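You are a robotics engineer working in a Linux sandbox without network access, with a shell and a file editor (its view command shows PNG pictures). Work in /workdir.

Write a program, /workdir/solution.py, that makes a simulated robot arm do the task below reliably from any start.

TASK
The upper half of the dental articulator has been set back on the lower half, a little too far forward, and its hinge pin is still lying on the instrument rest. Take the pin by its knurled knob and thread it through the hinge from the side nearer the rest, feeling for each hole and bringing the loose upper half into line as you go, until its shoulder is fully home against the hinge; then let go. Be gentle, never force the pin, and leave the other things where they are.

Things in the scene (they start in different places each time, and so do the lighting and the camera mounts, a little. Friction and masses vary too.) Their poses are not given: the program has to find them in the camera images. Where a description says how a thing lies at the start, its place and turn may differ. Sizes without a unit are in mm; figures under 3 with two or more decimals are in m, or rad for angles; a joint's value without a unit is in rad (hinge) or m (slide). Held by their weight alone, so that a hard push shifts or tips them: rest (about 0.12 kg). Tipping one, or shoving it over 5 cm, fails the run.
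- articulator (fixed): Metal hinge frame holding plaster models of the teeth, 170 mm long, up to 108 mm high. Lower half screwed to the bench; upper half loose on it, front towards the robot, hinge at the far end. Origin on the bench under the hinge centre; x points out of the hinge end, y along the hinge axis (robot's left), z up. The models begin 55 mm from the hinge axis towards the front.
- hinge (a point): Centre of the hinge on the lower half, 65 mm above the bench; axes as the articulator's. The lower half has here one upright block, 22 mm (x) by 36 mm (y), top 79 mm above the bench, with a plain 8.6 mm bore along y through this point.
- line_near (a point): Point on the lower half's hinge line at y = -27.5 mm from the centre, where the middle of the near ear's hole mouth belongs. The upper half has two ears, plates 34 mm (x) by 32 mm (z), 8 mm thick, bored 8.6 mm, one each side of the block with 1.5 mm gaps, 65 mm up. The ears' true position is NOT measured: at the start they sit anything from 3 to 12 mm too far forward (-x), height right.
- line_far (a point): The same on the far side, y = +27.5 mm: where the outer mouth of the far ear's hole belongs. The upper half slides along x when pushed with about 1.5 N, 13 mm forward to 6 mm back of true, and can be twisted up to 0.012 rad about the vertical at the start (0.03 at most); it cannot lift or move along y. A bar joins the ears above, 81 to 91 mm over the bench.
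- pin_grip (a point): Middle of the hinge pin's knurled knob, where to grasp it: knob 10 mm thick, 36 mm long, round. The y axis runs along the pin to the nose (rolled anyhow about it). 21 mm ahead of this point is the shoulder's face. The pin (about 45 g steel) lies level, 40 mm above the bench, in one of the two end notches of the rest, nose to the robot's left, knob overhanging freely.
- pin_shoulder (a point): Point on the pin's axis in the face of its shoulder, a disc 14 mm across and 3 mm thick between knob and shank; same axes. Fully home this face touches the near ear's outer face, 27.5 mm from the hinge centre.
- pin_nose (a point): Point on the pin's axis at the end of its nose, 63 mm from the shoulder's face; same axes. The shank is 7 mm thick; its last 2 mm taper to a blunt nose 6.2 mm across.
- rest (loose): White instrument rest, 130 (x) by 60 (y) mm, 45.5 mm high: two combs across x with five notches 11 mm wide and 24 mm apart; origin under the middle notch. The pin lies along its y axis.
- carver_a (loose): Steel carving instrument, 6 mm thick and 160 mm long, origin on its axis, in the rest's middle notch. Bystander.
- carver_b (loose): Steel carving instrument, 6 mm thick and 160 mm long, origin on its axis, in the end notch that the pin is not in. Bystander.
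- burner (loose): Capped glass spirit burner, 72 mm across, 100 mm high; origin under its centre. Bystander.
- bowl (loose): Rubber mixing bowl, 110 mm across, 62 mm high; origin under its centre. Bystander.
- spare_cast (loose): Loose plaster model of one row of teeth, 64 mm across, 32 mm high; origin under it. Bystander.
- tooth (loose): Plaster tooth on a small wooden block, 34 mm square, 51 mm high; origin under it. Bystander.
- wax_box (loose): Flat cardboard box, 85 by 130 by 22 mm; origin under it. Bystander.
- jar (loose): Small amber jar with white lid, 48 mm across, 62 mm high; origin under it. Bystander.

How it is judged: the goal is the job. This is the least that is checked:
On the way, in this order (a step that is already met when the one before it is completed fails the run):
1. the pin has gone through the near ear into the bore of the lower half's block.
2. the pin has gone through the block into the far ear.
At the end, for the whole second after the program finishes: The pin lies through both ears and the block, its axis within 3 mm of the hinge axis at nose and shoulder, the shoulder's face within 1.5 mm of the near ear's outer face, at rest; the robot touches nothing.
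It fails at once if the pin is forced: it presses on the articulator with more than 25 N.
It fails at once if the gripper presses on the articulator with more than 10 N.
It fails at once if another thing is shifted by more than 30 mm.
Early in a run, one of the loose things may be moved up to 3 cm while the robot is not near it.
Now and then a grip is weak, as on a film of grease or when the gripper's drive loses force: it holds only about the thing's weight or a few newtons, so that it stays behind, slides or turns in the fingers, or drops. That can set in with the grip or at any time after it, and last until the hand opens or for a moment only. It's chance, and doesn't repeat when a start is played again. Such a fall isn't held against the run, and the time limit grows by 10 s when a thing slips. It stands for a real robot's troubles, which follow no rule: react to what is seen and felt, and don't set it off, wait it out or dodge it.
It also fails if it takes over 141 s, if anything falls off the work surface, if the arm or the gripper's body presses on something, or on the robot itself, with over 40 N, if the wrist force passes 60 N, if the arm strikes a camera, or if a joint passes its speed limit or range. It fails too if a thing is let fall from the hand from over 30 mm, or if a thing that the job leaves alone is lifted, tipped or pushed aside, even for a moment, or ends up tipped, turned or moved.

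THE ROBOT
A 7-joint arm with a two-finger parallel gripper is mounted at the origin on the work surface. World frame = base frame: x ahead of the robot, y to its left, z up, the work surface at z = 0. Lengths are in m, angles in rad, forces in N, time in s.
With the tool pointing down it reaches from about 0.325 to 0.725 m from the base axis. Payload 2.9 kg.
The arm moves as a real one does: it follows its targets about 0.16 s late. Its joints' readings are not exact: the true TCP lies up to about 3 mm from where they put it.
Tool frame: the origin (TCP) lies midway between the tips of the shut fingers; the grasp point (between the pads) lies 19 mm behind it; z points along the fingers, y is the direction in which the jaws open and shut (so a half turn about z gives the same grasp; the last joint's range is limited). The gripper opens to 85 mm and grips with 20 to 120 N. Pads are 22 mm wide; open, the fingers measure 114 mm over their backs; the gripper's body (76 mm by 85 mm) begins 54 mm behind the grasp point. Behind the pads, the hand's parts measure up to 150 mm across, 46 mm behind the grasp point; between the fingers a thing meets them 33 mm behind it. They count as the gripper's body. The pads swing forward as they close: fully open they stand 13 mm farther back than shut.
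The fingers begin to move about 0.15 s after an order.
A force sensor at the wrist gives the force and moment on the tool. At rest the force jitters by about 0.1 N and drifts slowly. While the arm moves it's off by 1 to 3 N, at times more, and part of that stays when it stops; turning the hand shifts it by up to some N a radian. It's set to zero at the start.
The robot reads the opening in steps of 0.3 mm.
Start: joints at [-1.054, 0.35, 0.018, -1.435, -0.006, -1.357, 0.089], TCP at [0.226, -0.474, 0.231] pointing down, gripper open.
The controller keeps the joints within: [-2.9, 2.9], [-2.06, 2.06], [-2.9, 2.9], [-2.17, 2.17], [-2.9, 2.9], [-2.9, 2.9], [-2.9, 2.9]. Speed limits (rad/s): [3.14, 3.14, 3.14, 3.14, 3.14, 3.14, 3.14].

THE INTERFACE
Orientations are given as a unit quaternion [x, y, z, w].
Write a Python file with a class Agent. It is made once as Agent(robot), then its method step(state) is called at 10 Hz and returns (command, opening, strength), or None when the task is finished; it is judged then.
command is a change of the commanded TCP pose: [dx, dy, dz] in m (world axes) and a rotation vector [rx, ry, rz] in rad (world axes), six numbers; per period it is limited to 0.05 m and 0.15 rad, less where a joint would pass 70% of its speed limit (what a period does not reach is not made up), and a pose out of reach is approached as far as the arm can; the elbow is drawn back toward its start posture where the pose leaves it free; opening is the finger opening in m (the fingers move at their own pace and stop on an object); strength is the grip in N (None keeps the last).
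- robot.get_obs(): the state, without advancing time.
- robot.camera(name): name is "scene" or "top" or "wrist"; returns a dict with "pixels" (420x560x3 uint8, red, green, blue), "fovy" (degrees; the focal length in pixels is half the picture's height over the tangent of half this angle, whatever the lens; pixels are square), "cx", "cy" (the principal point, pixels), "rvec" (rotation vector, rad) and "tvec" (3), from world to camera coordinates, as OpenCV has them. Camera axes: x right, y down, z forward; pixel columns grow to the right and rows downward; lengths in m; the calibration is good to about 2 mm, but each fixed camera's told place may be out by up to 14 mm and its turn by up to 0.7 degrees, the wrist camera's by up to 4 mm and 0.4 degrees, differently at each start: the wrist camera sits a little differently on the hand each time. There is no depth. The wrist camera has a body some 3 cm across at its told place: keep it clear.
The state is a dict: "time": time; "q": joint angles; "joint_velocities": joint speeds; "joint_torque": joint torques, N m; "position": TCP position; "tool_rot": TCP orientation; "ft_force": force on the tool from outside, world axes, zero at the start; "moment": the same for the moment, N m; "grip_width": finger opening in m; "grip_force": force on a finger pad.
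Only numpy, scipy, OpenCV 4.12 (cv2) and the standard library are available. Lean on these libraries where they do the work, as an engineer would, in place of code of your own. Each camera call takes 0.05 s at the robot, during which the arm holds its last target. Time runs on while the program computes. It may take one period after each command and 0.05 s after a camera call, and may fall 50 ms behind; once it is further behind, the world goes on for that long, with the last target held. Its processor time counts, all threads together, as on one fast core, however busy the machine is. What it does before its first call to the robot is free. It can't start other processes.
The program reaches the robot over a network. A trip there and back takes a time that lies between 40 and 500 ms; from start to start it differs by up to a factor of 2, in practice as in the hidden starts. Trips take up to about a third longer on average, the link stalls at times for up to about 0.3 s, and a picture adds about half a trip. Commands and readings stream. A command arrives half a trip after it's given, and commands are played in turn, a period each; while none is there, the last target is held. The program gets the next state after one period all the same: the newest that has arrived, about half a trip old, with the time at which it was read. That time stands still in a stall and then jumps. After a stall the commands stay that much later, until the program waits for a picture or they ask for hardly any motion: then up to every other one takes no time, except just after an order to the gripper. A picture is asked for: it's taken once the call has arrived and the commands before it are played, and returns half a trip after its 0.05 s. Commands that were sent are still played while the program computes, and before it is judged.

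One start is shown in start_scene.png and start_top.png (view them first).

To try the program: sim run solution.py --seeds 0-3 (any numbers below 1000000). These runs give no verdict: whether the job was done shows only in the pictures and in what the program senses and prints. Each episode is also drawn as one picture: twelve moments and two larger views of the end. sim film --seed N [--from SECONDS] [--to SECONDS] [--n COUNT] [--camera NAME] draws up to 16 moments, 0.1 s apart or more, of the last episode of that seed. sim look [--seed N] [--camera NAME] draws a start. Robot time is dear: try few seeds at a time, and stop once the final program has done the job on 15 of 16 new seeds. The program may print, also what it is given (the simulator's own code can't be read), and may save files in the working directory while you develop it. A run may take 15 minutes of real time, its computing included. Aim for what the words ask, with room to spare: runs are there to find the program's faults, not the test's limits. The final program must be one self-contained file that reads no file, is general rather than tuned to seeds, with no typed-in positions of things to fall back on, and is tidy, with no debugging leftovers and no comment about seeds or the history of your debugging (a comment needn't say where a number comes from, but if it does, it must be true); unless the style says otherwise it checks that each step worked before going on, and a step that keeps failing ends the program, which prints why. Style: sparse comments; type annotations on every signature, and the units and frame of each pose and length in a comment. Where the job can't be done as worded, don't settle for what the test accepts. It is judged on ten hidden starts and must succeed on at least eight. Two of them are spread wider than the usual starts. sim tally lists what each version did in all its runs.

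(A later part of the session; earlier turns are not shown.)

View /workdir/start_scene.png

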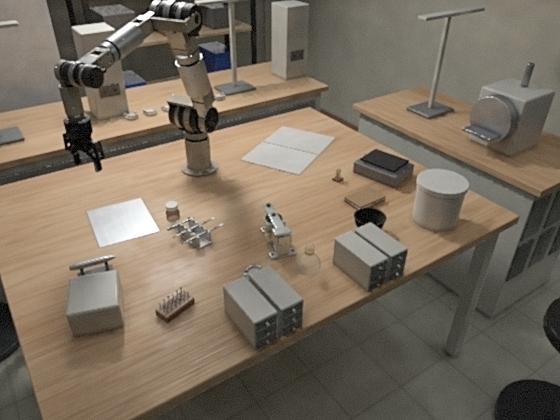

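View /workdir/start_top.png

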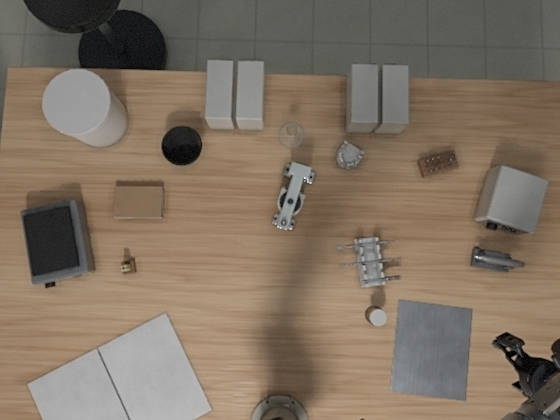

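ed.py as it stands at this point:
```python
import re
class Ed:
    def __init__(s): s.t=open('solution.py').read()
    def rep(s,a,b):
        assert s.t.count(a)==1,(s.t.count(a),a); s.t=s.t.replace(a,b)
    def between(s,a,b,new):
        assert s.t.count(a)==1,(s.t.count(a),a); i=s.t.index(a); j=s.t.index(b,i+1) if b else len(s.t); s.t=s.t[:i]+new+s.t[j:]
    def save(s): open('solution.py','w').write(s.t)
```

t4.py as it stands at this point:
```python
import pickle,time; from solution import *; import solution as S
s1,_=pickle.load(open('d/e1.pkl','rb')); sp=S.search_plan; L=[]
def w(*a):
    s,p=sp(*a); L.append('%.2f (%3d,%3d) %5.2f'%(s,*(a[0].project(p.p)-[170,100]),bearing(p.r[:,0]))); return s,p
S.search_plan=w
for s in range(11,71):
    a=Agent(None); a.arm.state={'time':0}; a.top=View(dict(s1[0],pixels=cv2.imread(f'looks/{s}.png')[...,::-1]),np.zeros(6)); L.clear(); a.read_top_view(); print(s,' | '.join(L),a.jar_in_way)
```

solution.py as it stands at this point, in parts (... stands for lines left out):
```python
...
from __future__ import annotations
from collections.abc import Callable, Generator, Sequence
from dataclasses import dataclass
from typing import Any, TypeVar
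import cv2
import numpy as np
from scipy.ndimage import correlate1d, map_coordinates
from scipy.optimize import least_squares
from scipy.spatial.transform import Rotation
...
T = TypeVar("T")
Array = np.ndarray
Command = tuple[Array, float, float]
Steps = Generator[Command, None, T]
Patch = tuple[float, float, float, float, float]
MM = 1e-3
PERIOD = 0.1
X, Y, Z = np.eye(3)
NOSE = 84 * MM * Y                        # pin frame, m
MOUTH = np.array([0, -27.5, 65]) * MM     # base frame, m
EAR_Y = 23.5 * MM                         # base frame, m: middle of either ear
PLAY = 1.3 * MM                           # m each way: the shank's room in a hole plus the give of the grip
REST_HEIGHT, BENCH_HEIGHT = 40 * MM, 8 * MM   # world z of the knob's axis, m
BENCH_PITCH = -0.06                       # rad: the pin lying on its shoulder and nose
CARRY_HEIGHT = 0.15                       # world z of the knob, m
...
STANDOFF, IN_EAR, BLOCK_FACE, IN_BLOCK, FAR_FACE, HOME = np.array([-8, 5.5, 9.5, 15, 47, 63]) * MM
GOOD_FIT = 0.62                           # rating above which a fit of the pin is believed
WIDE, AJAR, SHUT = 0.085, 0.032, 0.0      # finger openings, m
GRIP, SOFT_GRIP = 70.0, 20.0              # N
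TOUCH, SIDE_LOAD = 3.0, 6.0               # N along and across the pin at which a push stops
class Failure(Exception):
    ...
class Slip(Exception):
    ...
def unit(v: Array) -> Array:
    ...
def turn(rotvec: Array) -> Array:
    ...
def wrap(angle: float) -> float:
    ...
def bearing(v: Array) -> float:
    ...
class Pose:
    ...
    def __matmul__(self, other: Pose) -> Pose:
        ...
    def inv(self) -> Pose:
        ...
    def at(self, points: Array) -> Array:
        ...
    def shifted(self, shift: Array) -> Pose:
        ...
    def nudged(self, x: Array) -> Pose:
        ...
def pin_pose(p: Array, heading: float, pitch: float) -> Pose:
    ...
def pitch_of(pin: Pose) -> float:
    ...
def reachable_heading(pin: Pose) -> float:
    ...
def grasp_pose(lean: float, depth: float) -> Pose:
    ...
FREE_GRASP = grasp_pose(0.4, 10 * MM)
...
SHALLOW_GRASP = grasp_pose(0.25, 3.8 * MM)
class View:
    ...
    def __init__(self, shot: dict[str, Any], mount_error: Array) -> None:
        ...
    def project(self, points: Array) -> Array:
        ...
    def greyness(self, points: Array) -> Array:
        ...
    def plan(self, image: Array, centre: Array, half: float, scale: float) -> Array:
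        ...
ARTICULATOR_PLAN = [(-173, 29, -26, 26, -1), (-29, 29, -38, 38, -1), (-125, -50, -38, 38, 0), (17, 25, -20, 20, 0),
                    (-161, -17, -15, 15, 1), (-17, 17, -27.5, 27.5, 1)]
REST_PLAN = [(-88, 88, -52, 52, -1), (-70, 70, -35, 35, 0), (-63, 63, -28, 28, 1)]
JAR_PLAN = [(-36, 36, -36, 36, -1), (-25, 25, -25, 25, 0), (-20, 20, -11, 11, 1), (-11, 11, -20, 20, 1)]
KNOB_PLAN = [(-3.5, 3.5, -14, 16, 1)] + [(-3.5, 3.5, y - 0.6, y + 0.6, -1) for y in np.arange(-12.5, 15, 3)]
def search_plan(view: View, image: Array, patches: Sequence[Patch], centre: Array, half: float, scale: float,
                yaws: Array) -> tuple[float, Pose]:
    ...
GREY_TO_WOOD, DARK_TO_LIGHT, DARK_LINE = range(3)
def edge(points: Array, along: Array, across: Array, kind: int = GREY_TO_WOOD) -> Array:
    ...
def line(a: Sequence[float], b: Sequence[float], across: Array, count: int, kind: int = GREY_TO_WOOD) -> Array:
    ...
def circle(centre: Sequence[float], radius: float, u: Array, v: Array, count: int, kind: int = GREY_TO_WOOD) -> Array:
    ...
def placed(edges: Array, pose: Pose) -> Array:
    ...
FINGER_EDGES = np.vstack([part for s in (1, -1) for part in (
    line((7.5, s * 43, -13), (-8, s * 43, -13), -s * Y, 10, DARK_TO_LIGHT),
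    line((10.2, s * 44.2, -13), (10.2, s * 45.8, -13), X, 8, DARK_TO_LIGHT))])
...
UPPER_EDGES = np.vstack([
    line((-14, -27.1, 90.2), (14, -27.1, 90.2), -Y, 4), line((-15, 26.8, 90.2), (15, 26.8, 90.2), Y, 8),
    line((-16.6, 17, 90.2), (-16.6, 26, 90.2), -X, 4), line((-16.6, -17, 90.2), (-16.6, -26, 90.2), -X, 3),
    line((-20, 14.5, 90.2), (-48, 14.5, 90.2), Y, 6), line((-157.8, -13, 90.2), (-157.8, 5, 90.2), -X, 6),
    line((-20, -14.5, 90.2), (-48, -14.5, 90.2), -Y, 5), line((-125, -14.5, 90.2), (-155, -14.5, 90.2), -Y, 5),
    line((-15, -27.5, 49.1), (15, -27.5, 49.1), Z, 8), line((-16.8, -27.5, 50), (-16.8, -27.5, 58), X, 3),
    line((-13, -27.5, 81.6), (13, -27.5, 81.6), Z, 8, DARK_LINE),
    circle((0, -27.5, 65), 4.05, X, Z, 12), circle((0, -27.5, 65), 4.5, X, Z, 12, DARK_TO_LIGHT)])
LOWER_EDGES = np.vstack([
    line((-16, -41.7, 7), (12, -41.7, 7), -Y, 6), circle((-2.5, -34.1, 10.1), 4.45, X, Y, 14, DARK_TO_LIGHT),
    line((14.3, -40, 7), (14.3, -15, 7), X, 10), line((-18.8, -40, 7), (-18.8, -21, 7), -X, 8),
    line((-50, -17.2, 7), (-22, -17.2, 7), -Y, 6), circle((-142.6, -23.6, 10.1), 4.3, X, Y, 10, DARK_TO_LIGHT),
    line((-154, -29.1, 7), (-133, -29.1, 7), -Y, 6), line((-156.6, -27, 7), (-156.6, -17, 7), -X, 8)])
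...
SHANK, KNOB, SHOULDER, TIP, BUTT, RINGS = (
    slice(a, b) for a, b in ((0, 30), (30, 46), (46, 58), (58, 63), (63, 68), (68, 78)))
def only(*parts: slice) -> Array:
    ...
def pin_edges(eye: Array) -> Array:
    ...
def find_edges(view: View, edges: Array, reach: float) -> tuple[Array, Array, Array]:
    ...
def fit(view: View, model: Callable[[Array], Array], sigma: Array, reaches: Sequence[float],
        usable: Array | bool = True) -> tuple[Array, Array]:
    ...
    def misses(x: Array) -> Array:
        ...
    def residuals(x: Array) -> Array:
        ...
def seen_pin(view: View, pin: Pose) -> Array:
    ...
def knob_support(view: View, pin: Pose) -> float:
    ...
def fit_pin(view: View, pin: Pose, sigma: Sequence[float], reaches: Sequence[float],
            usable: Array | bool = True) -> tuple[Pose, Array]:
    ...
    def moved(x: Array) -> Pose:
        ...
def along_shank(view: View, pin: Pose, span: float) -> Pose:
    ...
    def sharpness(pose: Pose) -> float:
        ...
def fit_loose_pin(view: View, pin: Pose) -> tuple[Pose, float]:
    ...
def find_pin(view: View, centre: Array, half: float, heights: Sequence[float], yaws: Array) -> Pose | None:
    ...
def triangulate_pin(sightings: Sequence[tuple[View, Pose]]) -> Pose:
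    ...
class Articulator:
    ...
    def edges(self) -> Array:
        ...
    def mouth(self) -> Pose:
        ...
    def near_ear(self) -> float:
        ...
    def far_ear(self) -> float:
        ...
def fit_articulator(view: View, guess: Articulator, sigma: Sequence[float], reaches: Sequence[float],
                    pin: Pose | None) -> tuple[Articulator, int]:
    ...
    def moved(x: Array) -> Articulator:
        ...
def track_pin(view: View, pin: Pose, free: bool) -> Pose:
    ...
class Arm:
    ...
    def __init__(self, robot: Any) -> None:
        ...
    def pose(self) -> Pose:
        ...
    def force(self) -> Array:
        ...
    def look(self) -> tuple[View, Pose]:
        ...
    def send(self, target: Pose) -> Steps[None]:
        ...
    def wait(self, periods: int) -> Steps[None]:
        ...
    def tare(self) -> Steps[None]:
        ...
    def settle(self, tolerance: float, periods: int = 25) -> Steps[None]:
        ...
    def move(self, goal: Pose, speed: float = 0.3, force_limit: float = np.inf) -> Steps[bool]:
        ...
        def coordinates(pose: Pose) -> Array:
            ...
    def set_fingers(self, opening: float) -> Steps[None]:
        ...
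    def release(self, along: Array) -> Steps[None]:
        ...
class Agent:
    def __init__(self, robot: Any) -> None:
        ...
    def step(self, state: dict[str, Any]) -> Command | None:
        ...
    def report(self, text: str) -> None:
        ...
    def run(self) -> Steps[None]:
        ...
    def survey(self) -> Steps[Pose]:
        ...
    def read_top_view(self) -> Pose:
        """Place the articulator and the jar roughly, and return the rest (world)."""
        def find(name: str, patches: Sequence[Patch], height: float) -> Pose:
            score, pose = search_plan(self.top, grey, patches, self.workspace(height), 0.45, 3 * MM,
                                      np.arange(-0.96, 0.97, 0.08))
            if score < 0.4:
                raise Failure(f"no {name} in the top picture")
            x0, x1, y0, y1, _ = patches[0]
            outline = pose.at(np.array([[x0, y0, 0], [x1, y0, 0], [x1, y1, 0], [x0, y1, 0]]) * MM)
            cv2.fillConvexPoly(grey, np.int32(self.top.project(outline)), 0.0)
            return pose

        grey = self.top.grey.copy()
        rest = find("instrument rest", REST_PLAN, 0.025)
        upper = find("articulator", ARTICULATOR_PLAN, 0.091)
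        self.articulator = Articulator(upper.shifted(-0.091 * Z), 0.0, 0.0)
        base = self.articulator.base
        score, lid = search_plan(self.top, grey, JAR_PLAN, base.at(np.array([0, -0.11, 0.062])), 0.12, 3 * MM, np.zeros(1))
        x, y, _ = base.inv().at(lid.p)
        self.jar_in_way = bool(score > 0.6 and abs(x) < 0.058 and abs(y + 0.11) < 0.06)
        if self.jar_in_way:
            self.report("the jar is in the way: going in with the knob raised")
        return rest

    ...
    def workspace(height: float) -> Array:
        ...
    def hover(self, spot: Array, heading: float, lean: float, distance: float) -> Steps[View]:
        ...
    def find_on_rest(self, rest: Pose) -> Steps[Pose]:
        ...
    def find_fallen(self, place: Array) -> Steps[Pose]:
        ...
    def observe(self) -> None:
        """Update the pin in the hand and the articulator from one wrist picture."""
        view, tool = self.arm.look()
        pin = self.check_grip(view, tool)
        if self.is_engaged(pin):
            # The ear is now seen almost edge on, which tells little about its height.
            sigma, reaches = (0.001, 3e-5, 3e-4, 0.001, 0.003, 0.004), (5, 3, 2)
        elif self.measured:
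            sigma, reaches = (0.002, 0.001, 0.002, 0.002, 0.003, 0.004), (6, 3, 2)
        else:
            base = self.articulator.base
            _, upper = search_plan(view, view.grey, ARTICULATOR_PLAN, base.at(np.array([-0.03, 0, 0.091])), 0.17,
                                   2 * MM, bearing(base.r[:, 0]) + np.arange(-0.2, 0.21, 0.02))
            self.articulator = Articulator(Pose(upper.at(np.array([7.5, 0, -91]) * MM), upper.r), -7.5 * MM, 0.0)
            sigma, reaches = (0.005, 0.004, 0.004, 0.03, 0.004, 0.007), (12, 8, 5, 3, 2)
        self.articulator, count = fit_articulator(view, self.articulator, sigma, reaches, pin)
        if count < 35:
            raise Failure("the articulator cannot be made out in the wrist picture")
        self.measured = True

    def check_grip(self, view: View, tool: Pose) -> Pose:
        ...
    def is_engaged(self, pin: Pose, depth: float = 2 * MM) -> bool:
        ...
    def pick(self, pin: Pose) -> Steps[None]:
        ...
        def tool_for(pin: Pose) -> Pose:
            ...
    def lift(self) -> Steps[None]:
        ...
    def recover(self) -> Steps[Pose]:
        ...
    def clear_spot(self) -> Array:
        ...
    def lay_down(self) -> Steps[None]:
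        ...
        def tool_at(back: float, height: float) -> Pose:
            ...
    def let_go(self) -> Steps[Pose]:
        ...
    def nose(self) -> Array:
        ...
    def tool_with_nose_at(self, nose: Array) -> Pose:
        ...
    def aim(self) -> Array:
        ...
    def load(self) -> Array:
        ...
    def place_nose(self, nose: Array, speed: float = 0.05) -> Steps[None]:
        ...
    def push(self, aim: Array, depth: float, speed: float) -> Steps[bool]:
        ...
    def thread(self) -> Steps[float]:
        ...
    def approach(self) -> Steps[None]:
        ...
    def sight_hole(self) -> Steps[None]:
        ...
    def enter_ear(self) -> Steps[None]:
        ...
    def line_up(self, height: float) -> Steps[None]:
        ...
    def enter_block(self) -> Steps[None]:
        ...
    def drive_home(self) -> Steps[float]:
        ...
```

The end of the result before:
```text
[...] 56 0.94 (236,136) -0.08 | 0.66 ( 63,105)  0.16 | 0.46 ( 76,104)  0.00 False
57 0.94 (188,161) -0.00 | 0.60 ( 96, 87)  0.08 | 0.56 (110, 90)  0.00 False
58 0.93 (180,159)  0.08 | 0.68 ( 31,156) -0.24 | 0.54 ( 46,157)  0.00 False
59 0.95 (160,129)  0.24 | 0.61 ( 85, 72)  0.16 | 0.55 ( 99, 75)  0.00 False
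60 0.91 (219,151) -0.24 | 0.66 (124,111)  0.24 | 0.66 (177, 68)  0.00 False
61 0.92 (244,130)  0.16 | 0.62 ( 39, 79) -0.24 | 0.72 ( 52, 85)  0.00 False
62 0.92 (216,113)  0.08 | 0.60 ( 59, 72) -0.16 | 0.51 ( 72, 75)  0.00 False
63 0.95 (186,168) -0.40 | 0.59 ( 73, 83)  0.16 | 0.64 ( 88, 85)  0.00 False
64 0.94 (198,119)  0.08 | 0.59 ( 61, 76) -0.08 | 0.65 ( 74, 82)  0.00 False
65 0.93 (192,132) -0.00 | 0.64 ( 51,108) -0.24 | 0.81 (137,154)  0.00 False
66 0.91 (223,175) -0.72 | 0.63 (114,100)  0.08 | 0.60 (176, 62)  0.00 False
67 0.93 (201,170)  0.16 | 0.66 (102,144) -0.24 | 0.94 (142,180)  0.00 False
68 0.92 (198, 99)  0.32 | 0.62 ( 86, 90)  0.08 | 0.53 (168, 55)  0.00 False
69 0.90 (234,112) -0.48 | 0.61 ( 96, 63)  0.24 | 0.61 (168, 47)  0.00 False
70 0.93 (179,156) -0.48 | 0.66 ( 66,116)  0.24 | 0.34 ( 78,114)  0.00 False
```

```bash
cd /workdir; cat > p8.py <<'E'
from ed import Ed
e=Ed()
e.between("        def find(name: str","        base = self.articulator.base\n        score, lid",'''        def find(image: Array, patches: Sequence[Patch], height: float) -> tuple[float, Pose]:
            return search_plan(top, image, patches, self.workspace(height), 0.45, 3 * MM, np.arange(-0.96, 0.97, 0.08))

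        def without(patches: Sequence[Patch], pose: Pose) -> Array:
            x0, x1, y0, y1, _ = patches[0]
            outline = pose.at(np.array([[x0, y0, 0], [x1, y0, 0], [x1, y1, 0], [x0, y1, 0]]) * MM)
            return cv2.fillConvexPoly(np.ones_like(top.grey), np.int32(top.project(outline)), 0.0)

        # Both things are grey and busy with detail; the boxes and sheets around them are grey and plain.
        top = self.top
        detail = cv2.morphologyEx(top.light, cv2.MORPH_GRADIENT, np.ones((7, 7), np.uint8))
        busy = top.grey * np.clip(detail / 0.4, 0, 1)
        first_upper, first_rest = find(busy, ARTICULATOR_PLAN, 0.091), find(busy, REST_PLAN, 0.025)
        pairs = [(first_upper, find(busy * without(ARTICULATOR_PLAN, first_upper[1]), REST_PLAN, 0.025)),
                 (find(busy * without(REST_PLAN, first_rest[1]), ARTICULATOR_PLAN, 0.091), first_rest)]
        (upper_score, upper), (rest_score, rest) = max(pairs, key=lambda pair: pair[0][0] + pair[1][0])
        if min(upper_score, rest_score) < 0.35:
            raise Failure("the articulator and the rest cannot both be found in the top picture")
        self.articulator = Articulator(upper.shifted(-0.091 * Z), 0.0, 0.0)
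        grey = top.grey * without(REST_PLAN, rest) * without(ARTICULATOR_PLAN, upper)
''')
e.rep("search_plan(self.top, grey, JAR_PLAN","search_plan(top, grey, JAR_PLAN")
e.rep("score > 0.6 and abs(x)","score > 0.75 and abs(x)")
e.save()
E
python3 p8.py; cat > t4.py <<'E'
import pickle,time; from solution import *; import solution as S
s1,_=pickle.load(open('d/e1.pkl','rb')); sp=S.search_plan; L=[]
def w(*a):
    s,p=sp(*a); L.append('%.2f (%3d,%3d) %5.2f'%(s,*(a[0].project(p.p)-[170,100]),bearing(p.r[:,0]))); return s,p
S.search_plan=w
for s in range(11,71):
    a=Agent(None); a.arm.state={'time':0}; v=a.top=View(dict(s1[0],pixels=cv2.imread(f'looks/{s}.png')[...,::-1]),np.zeros(6)); L.clear(); t=time.time(); r=a.read_top_view(); t=time.time()-t
    b=v.grey*np.clip(cv2.morphologyEx(v.light, cv2.MORPH_GRADIENT, np.ones((7, 7), np.uint8))/.4,0,1)
    if s==20: cv2.imwrite('m.png',b*255)
    for p in (r.p,a.articulator.base.at(np.array([-.07,0,.08]))): cv2.circle(b,np.int32(v.project(p)).tolist(),42,0.,-1)
    y=np.arange(-.96,.97,.08); print(s,L[0],'|',L[1],'|',L[2][:4],L[3][:4],a.jar_in_way,'other %.2f %.2f'%(sp(v,b,ARTICULATOR_PLAN,a.workspace(.091),.45,.003,y)[0],sp(v,b,REST_PLAN,a.workspace(.025),.45,.003,y)[0]),round(t,1))
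E
python3 t4.py
```

```text
11 0.54 (201,-14) -0.00 | 0.90 (214,162) -0.64 | 0.90 0.54 False other 0.53 0.71 0.7
12 0.57 (196,-27) -0.00 | 0.89 (183,141)  0.08 | 0.89 0.57 False other 0.55 0.71 0.7
13 0.56 ( 69, 86) -0.32 | 0.89 (178,141) -0.48 | 0.89 0.56 False other 0.55 0.47 0.7
14 0.56 (199,-22) -0.00 | 0.89 (238,147)  0.08 | 0.89 0.56 False other 0.55 0.70 0.7
15 0.62 ( 37,103) -0.48 | 0.87 (234,122)  0.16 | 0.87 0.62 False other 0.56 0.47 0.6
16 0.57 ( 84, 82) -0.32 | 0.82 (259,148)  0.32 | 0.82 0.57 False other 0.57 0.49 0.7
17 0.56 (209,-17) -0.08 | 0.85 (211,112) -0.16 | 0.85 0.56 False other 0.55 0.72 0.6
18 0.61 ( 62, 83) -0.48 | 0.89 (220,123) -0.32 | 0.89 0.61 False other 0.57 0.57 0.6
19 0.63 ( 54, 74) -0.48 | 0.93 (193,141) -0.24 | 0.93 0.63 False other 0.55 0.44 0.6
20 0.57 (193,-18) -0.00 | 0.70 (106,141) -0.00 | 0.70 0.57 False other 0.54 0.66 0.7
21 0.58 ( 42, 90) -0.40 | 0.94 (148,146) -0.40 | 0.94 0.58 False other 0.55 0.44 0.7
22 0.56 (205,-19) -0.00 | 0.88 (166,137)  0.72 | 0.88 0.56 False other 0.54 0.73 0.6
23 0.55 ( 83,116) -0.48 | 0.90 (185,150) -0.32 | 0.90 0.55 False other 0.54 0.55 0.7
24 0.59 ( 57,142) -0.24 | 0.85 (193,159) -0.24 | 0.85 0.59 False other 0.55 0.45 0.7
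25 0.54 (194,-24) -0.00 | 0.86 (237,143)  0.24 | 0.86 0.54 False other 0.54 0.65 0.7
26 0.55 (203,-14) -0.00 | 0.84 (160,140) -0.16 | 0.84 0.55 False other 0.53 0.69 0.8
27 0.57 (206,-19) -0.00 | 0.86 (157,107) -0.08 | 0.86 0.57 False other 0.55 0.71 0.6
28 0.60 ( 50, 87) -0.32 | 0.88 (176,168)  0.32 | 0.88 0.60 False other 0.56 0.48 0.6
29 0.57 ( 87, 90) -0.32 | 0.91 (186,110)  0.64 | 0.91 0.57 False other 0.56 0.46 0.6
30 0.57 (195,-27) -0.00 | 0.93 (199,130) -0.48 | 0.93 0.57 False other 0.56 0.72 0.6
31 0.56 (194, -5) -0.00 | 0.91 (188,139) -0.16 | 0.91 0.56 False other 0.53 0.66 0.6
32 0.63 ( 50,107) -0.32 | 0.92 (208,152) -0.32 | 0.92 0.63 False other 0.57 0.46 0.7
33 0.56 ( 87, 83) -0.40 | 0.93 (217,102) -0.24 | 0.93 0.56 False other 0.56 0.54 0.7
34 0.54 (200,-24) -0.00 | 0.87 (191,164) -0.08 | 0.87 0.54 False other 0.52 0.68 0.7
35 0.57 (200,-17) -0.00 | 0.84 (234,120) -0.00 | 0.84 0.57 False other 0.54 0.70 0.7
36 0.56 (193,-29) -0.00 | 0.91 (225,146) -0.64 | 0.91 0.56 False other 0.52 0.72 0.6
37 0.58 (204,-14) -0.00 | 0.89 (197,174) -0.56 | 0.89 0.58 False other 0.55 0.73 0.6
38 0.56 (207,-21) -0.00 | 0.87 (198,136)  0.08 | 0.87 0.56 False other 0.56 0.68 0.6
39 0.54 ( 86, 92) -0.32 | 0.89 (189,108)  0.16 | 0.89 0.54 False other 0.54 0.47 0.6
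40 0.65 ( 37,111) -0.48 | 0.89 (230,136) -0.56 | 0.89 0.65 False other 0.57 0.47 0.6
41 0.60 ( 45,118) -0.00 | 0.84 (233,155)  0.16 | 0.84 0.60 False other 0.56 0.44 0.6
42 0.54 (196,-31) -0.00 | 0.88 (216,156) -0.00 | 0.88 0.54 False other 0.50 0.67 0.7
43 0.56 (201,-19) -0.00 | 0.79 (260,160) -0.08 | 0.79 0.56 False other 0.53 0.70 0.7
44 0.55 (196,-16) -0.00 | 0.83 (179,159) -0.16 | 0.83 0.55 False other 0.53 0.69 0.7
45 0.56 (205,-18) -0.00 | 0.89 (181,146)  0.24 | 0.89 0.56 False other 0.55 0.73 0.7
46 0.56 (199,-25) -0.00 | 0.86 (218,142) -0.24 | 0.86 0.56 False other 0.53 0.68 0.7
47 0.57 ( 80, 95) -0.40 | 0.92 (191,138)  0.24 | 0.92 0.57 False other 0.55 0.46 0.7
48 0.56 ( 63,-22) -0.00 | 0.92 (156,117)  0.56 | 0.92 0.56 False other 0.55 0.71 0.7
49 0.58 ( 50, 77) -0.16 | 0.86 (188,160) -0.00 | 0.86 0.58 False other 0.55 0.43 0.6
50 0.58 (198,-19) -0.00 | 0.89 (208,149)  0.08 | 0.89 0.58 False other 0.56 0.73 0.6
51 0.57 (199,-10) -0.00 | 0.87 (224,134)  0.24 | 0.87 0.57 False other 0.55 0.70 0.6
52 0.55 (195,-13) -0.00 | 0.87 (214,151) -0.24 | 0.87 0.55 False other 0.55 0.72 0.6
53 0.58 ( 62,122) -0.24 | 0.90 (201,120) -0.08 | 0.90 0.58 False other 0.55 0.46 0.6
54 0.56 ( 58, 85) -0.16 | 0.84 (224,114) -0.08 | 0.84 0.56 False other 0.55 0.45 0.6
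55 0.60 ( 63, 86) -0.40 | 0.90 (156,116)  0.24 | 0.90 0.60 False other 0.55 0.46 0.6
56 0.56 (192,-20) -0.00 | 0.84 (236,136) -0.08 | 0.84 0.56 False other 0.55 0.71 0.6
57 0.56 (205,-17) -0.00 | 0.86 (188,161) -0.00 | 0.86 0.56 False other 0.53 0.70 0.6
58 0.58 ( 40,157) -0.40 | 0.75 (180,159)  0.08 | 0.75 0.58 False other 0.54 0.44 0.6
59 0.56 (195,-15) -0.00 | 0.94 (160,129)  0.24 | 0.94 0.56 False other 0.54 0.70 0.6
60 0.56 (199,-19) -0.00 | 0.91 (219,151) -0.24 | 0.91 0.56 False other 0.56 0.73 0.6
61 0.62 ( 50, 83) -0.48 | 0.87 (244,130)  0.16 | 0.87 0.62 False other 0.54 0.49 0.6
62 0.58 ( 69, 73) -0.32 | 0.86 (217,113)  0.08 | 0.86 0.58 False other 0.55 0.44 0.6
63 0.55 (192,-21) -0.00 | 0.88 (186,168) -0.40 | 0.88 0.55 False other 0.53 0.68 0.6
64 0.59 ( 72, 78) -0.32 | 0.88 (198,119)  0.08 | 0.88 0.59 False other 0.58 0.47 0.7
65 0.60 ( 61,112) -0.40 | 0.90 (192,132) -0.00 | 0.90 0.60 False other 0.56 0.46 0.7
66 0.58 (208,-19) -0.00 | 0.87 (223,175) -0.72 | 0.87 0.58 False other 0.55 0.73 0.7
67 0.55 (195,-12) -0.00 | 0.90 (201,170)  0.16 | 0.90 0.55 False other 0.53 0.73 0.6
68 0.56 (204,-16) -0.00 | 0.91 (198, 99)  0.32 | 0.91 0.56 False other 0.54 0.71 0.7
69 0.55 (201,-19) -0.00 | 0.90 (234,112) -0.48 | 0.90 0.55 False other 0.51 0.67 0.7
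70 0.56 (198,-20) -0.00 | 0.90 (179,156) -0.48 | 0.90 0.56 False other 0.49 0.72 0.7
[ WARN:0@10.594] global loadsave.cpp:1063 imwrite_ Unsupported depth image for selected encoder is fallbacked to CV_8U.
```

```bash
cd /workdir; cat > p9.py <<'E'
from ed import Ed
e=Ed()
e.between("        def find(image: Array","        base = self.articulator.base\n        score, lid",'''        def find(name: str, image: Array, patches: Sequence[Patch], height: float) -> Pose:
            score, pose = search_plan(top, image, patches, self.workspace(height), 0.45, 3 * MM,
                                      np.arange(-0.96, 0.97, 0.08))
            if score < 0.4:
                raise Failure(f"no {name} in the top picture")
            return pose

        def region(outline: Array) -> Array:
            return cv2.fillConvexPoly(np.zeros_like(top.grey), np.int32(top.project(outline)), 1.0)

        def footprint(pose: Pose, x0: float, x1: float, y: float) -> Array:
            return region(pose.at(np.array([[x0, -y, 0], [x1, -y, 0], [x1, y, 0], [x0, y, 0]])))

        top = self.top
        angles = np.linspace(-1.5, 1.5, 30)
        grey = top.grey * region(0.78 * np.c_[np.cos(angles), np.sin(angles), np.zeros(30)])
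        upper = find("articulator", top.grey, ARTICULATOR_PLAN, 0.091)
        self.articulator = Articulator(upper.shifted(-0.091 * Z), 0.0, 0.0)
        grey *= 1 - footprint(upper, -0.175, 0.03, 0.045)
        # The rest is busy with detail, which tells it from plain grey sheets beside it.
        detail = cv2.morphologyEx(top.light, cv2.MORPH_GRADIENT, np.ones((7, 7), np.uint8))
        rest = find("instrument rest", grey * np.clip(detail / 0.3, 0, 1), REST_PLAN, 0.025)
        grey *= 1 - footprint(rest, -0.07, 0.07, 0.04)
''')
e.save()
E
python3 p9.py; cat > t4.py <<'E'
import pickle,time; from solution import *; import solution as S
s1,_=pickle.load(open('d/e1.pkl','rb')); sp=S.search_plan; L=[]
def w(v,im,pt,*a):
    s,p=sp(v,im,pt,*a); im=im.copy(); cv2.circle(im,np.int32(v.project(p.at(np.array([-.07*(pt is ARTICULATOR_PLAN),0,0])))).tolist(),40,0.,-1); s2,p2=sp(v,im,pt,*a)
    L.append('%.2f (%3d,%3d) %5.2f 2nd %.2f (%4d,%4d)'%(s,*(v.project(p.p)-[170,100]),bearing(p.r[:,0]),s2,*(v.project(p2.p)-[170,100]))); return s,p
S.search_plan=w
for s in range(11,71):
    a=Agent(None); a.arm.state={'time':0}; v=a.top=View(dict(s1[0],pixels=cv2.imread(f'looks/{s}.png')[...,::-1]),np.zeros(6)); L.clear(); r=a.read_top_view()
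    print(s,L[0],'|',L[1],'|',L[2][:4],a.jar_in_way)
E
python3 t4.py
```

```text
   0.0 s  the jar is in the way: going in with the knob raised
11 0.69 (116,149) -0.24 2nd 0.49 ( 136, 309) | 0.90 (214,162) -0.64 2nd 0.37 ( -54, 279) | 0.92 True
12 0.59 ( 85, 71) -0.08 2nd 0.46 ( 226, 225) | 0.91 (183,141)  0.08 2nd 0.42 ( 176,  57) | 0.57 False
13 0.62 ( 61, 85) -0.16 2nd 0.45 ( 231, 219) | 0.93 (178,141) -0.48 2nd 0.38 ( -65, 269) | 0.05 False
14 0.58 (103, 59) -0.00 2nd 0.45 (   0, 247) | 0.90 (237,147)  0.08 2nd 0.37 ( -66, 279) | 0.59 False
15 0.64 ( 28, 99) -0.32 2nd 0.45 ( 234, 222) | 0.87 (234,122)  0.16 2nd 0.38 ( -65, 263) | 0.19 False
16 0.63 ( 73, 81) -0.08 2nd 0.44 ( 232, 122) | 0.82 (259,148)  0.32 2nd 0.52 ( 242, 228) | 0.43 False
17 0.62 ( 86, 77) -0.00 2nd 0.46 ( 228,  84) | 0.90 (211,112) -0.16 2nd 0.46 ( 181,  59) | 0.57 False
18 0.61 ( 50, 79) -0.24 2nd 0.45 ( 239, 100) | 0.91 (220,123) -0.32 2nd 0.38 ( -64, 259) | 0.24 False
19 0.63 ( 42, 71) -0.24 2nd 0.45 ( 226, 227) | 0.94 (193,141) -0.24 2nd 0.44 ( 228, 227) | 0.24 False
20 0.64 (104,102)  0.08 2nd 0.48 ( 125, 314) | 0.68 (234,174) -0.24 2nd 0.43 ( 161,  61) | 0.59 False
21 0.63 ( 34, 87) -0.24 2nd 0.44 ( 150, 111) | 0.95 (148,146) -0.40 2nd 0.40 ( -67, 307) | 0.15 False
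22 0.61 ( 76,117)  0.08 2nd 0.45 ( 154, 122) | 0.90 (166,136)  0.72 2nd 0.39 ( -65, 274) | 0.13 False
23 0.65 ( 72,114) -0.24 2nd 0.45 ( 225, 218) | 0.90 (185,150) -0.32 2nd 0.43 (  26,  69) | 0.80 False
24 0.65 ( 45,143) -0.00 2nd 0.45 ( 186, 122) | 0.90 (193,159) -0.24 2nd 0.41 ( 175,  56) | 0.16 False
25 0.64 (124, 75) -0.00 2nd 0.45 (   9, 250) | 0.87 (237,143)  0.24 2nd 0.36 ( -58, 273) | 0.87 False
26 0.64 (101, 87) -0.00 2nd 0.45 ( 163, 123) | 0.89 (160,140) -0.16 2nd 0.42 ( 170,  56) | 0.66 False
27 0.62 (100, 73) -0.00 2nd 0.46 ( 158,  90) | 0.88 (157,107) -0.08 2nd 0.40 ( -65, 262) | 0.81 False
28 0.61 ( 38, 83) -0.08 2nd 0.46 ( 170, 152) | 0.91 (176,168)  0.32 2nd 0.43 ( 171,  59) | 0.23 False
29 0.63 ( 78, 87) -0.16 2nd 0.45 ( 175,  76) | 0.93 (186,111)  0.64 2nd 0.35 ( -47, 278) | 0.54 False
30 0.64 (110,124) -0.08 2nd 0.46 ( 207, 113) | 0.93 (199,130) -0.48 2nd 0.43 ( 164,  65) | 0.82 False
31 0.62 ( 87, 84)  0.08 2nd 0.49 ( 115, 313) | 0.92 (188,139) -0.16 2nd 0.44 ( 168,  58) | 0.60 False
32 0.62 ( 38,105) -0.08 2nd 0.45 ( 228, 128) | 0.94 (208,152) -0.32 2nd 0.39 ( -65, 270) | 0.22 False
33 0.65 ( 76, 79) -0.16 2nd 0.47 ( 236,  75) | 0.95 (217,102) -0.24 2nd 0.37 ( 102, 306) | 0.08 False
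34 0.67 ( 65,138)  0.08 2nd 0.45 ( 193, 147) | 0.89 (191,164) -0.08 2nd 0.41 ( 182,  59) | 0.02 False
35 0.58 (117, 71)  0.24 2nd 0.45 ( 237, 229) | 0.90 (233,120) -0.00 2nd 0.45 ( 170,  55) | 0.63 False
36 0.65 ( 83,113) -0.00 2nd 0.46 ( 221, 224) | 0.93 (225,146) -0.64 2nd 0.40 ( -67, 305) | 0.01 False
37 0.65 ( 99,114) -0.00 2nd 0.46 ( 219, 157) | 0.92 (197,174) -0.56 2nd 0.43 ( 164,  57) | 0.52 False
38 0.66 (125,118)  0.08 2nd 0.45 (  10, 247) | 0.89 (198,136)  0.08 2nd 0.42 ( 177,  56) | 0.56 False
39 0.62 ( 77, 91) -0.16 2nd 0.45 ( 227, 222) | 0.89 (189,108)  0.16 2nd 0.37 ( 172,  53) | 0.51 False
40 0.62 ( 25,108) -0.24 2nd 0.47 ( 256, 119) | 0.92 (230,136) -0.56 2nd 0.42 ( 191,  58) | 0.35 False
41 0.64 ( 36,119)  0.16 2nd 0.45 ( 232, 222) | 0.89 (233,155)  0.16 2nd 0.36 ( 174,  58) | 0.11 False
42 0.67 ( 77,124)  0.16 2nd 0.45 ( 221, 223) | 0.89 (216,156) -0.00 2nd 0.39 ( -66, 301) | 0.93 False
43 0.61 ( 79,101)  0.32 2nd 0.47 (  86, 315) | 0.84 (260,160) -0.08 2nd 0.33 ( -66, 287) | 0.05 False
44 0.60 ( 47,103)  0.32 2nd 0.45 ( 169, 123) | 0.88 (179,159) -0.16 2nd 0.43 ( 175,  62) | 0.13 False
45 0.63 (108, 98)  0.08 2nd 0.50 (  95, 311) | 0.93 (181,146)  0.24 2nd 0.45 ( 164,  65) | 0.59 False
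46 0.59 ( 74, 67)  0.24 2nd 0.46 ( 195, 313) | 0.92 (218,142) -0.24 2nd 0.39 ( -65, 263) | 0.05 False
47 0.65 ( 72, 93) -0.24 2nd 0.45 ( 172, 108) | 0.94 (191,138)  0.24 2nd 0.42 ( 164,  60) | 0.49 False
48 0.59 ( 62, 85)  0.08 2nd 0.45 ( 150,  84) | 0.94 (156,117)  0.56 2nd 0.44 ( 184,  59) | 0.12 False
49 0.63 ( 39, 76)  0.08 2nd 0.45 ( 187, 142) | 0.90 (188,160) -0.00 2nd 0.41 ( 178,  61) | 0.12 False
50 0.63 ( 73, 94)  0.40 2nd 0.45 ( 229, 227) | 0.91 (208,149)  0.08 2nd 0.47 ( 233, 224) | 0.46 False
51 0.63 ( 85, 93) -0.24 2nd 0.46 ( 226, 228) | 0.91 (224,134)  0.24 2nd 0.45 ( 173,  66) | 0.59 False
52 0.62 ( 84,105) -0.32 2nd 0.45 ( 227, 227) | 0.89 (214,151) -0.24 2nd 0.44 (  -6,  74) | 0.67 False
53 0.65 ( 52,122) -0.08 2nd 0.45 (   1, 254) | 0.91 (201,120) -0.08 2nd 0.42 ( 179,  60) | 0.87 False
54 0.60 ( 47, 85)  0.08 2nd 0.45 ( 230, 218) | 0.89 (224,114) -0.08 2nd 0.40 ( 179,  53) | 0.12 False
55 0.63 ( 51, 83) -0.16 2nd 0.50 (  85, 313) | 0.93 (156,117)  0.24 2nd 0.41 (  95, 306) | 0.18 False
56 0.66 ( 63,105)  0.16 2nd 0.52 (  91, 315) | 0.90 (236,136) -0.08 2nd 0.40 ( 104, 306) | 0.41 False
57 0.60 ( 96, 87)  0.08 2nd 0.45 ( 239, 224) | 0.90 (188,161) -0.00 2nd 0.36 ( -56, 276) | 0.79 False
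58 0.68 ( 31,156) -0.24 2nd 0.47 ( 178, 142) | 0.85 (180,159)  0.08 2nd 0.41 ( 186,  84) | 0.12 False
59 0.61 ( 85, 72)  0.16 2nd 0.45 ( 139, 100) | 0.95 (160,129)  0.24 2nd 0.45 ( 177,  58) | 0.52 False
60 0.66 (124,111)  0.24 2nd 0.46 (   3, 245) | 0.91 (219,151) -0.24 2nd 0.53 ( 228, 218) | 0.66 False
61 0.62 ( 39, 79) -0.24 2nd 0.45 ( 223, 100) | 0.91 (244,130)  0.16 2nd 0.40 ( 173,  59) | 0.31 False
62 0.60 ( 59, 72) -0.16 2nd 0.45 ( 227, 219) | 0.90 (216,113)  0.08 2nd 0.46 ( 160,  55) | 0.13 False
63 0.59 ( 73, 83)  0.16 2nd 0.45 ( 188, 131) | 0.92 (186,168) -0.40 2nd 0.37 ( -66, 292) | 0.76 False
64 0.59 ( 61, 76) -0.08 2nd 0.47 ( 100, 313) | 0.92 (198,119)  0.08 2nd 0.44 ( 167,  61) | 0.12 False
65 0.64 ( 51,108) -0.24 2nd 0.45 ( 229, 227) | 0.92 (192,132) -0.00 2nd 0.35 ( 170,  55) | 0.81 False
66 0.63 (114,100)  0.08 2nd 0.50 (  95, 315) | 0.89 (223,175) -0.72 2nd 0.40 ( 182,  56) | 0.60 False
67 0.66 (102,144) -0.24 2nd 0.45 ( 225, 230) | 0.93 (201,170)  0.16 2nd 0.41 ( -67, 303) | 0.94 False
68 0.62 ( 86, 90)  0.08 2nd 0.44 ( 201,  69) | 0.92 (198, 99)  0.32 2nd 0.60 ( 247, 226) | 0.70 False
69 0.61 ( 96, 63)  0.24 2nd 0.45 ( 256,  97) | 0.90 (234,112) -0.48 2nd 0.38 ( -65, 265) | 0.82 False
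70 0.66 ( 66,116)  0.24 2nd 0.46 ( 190, 313) | 0.92 (179,156) -0.48 2nd 0.47 ( 231, 217) | 0.06 False
```

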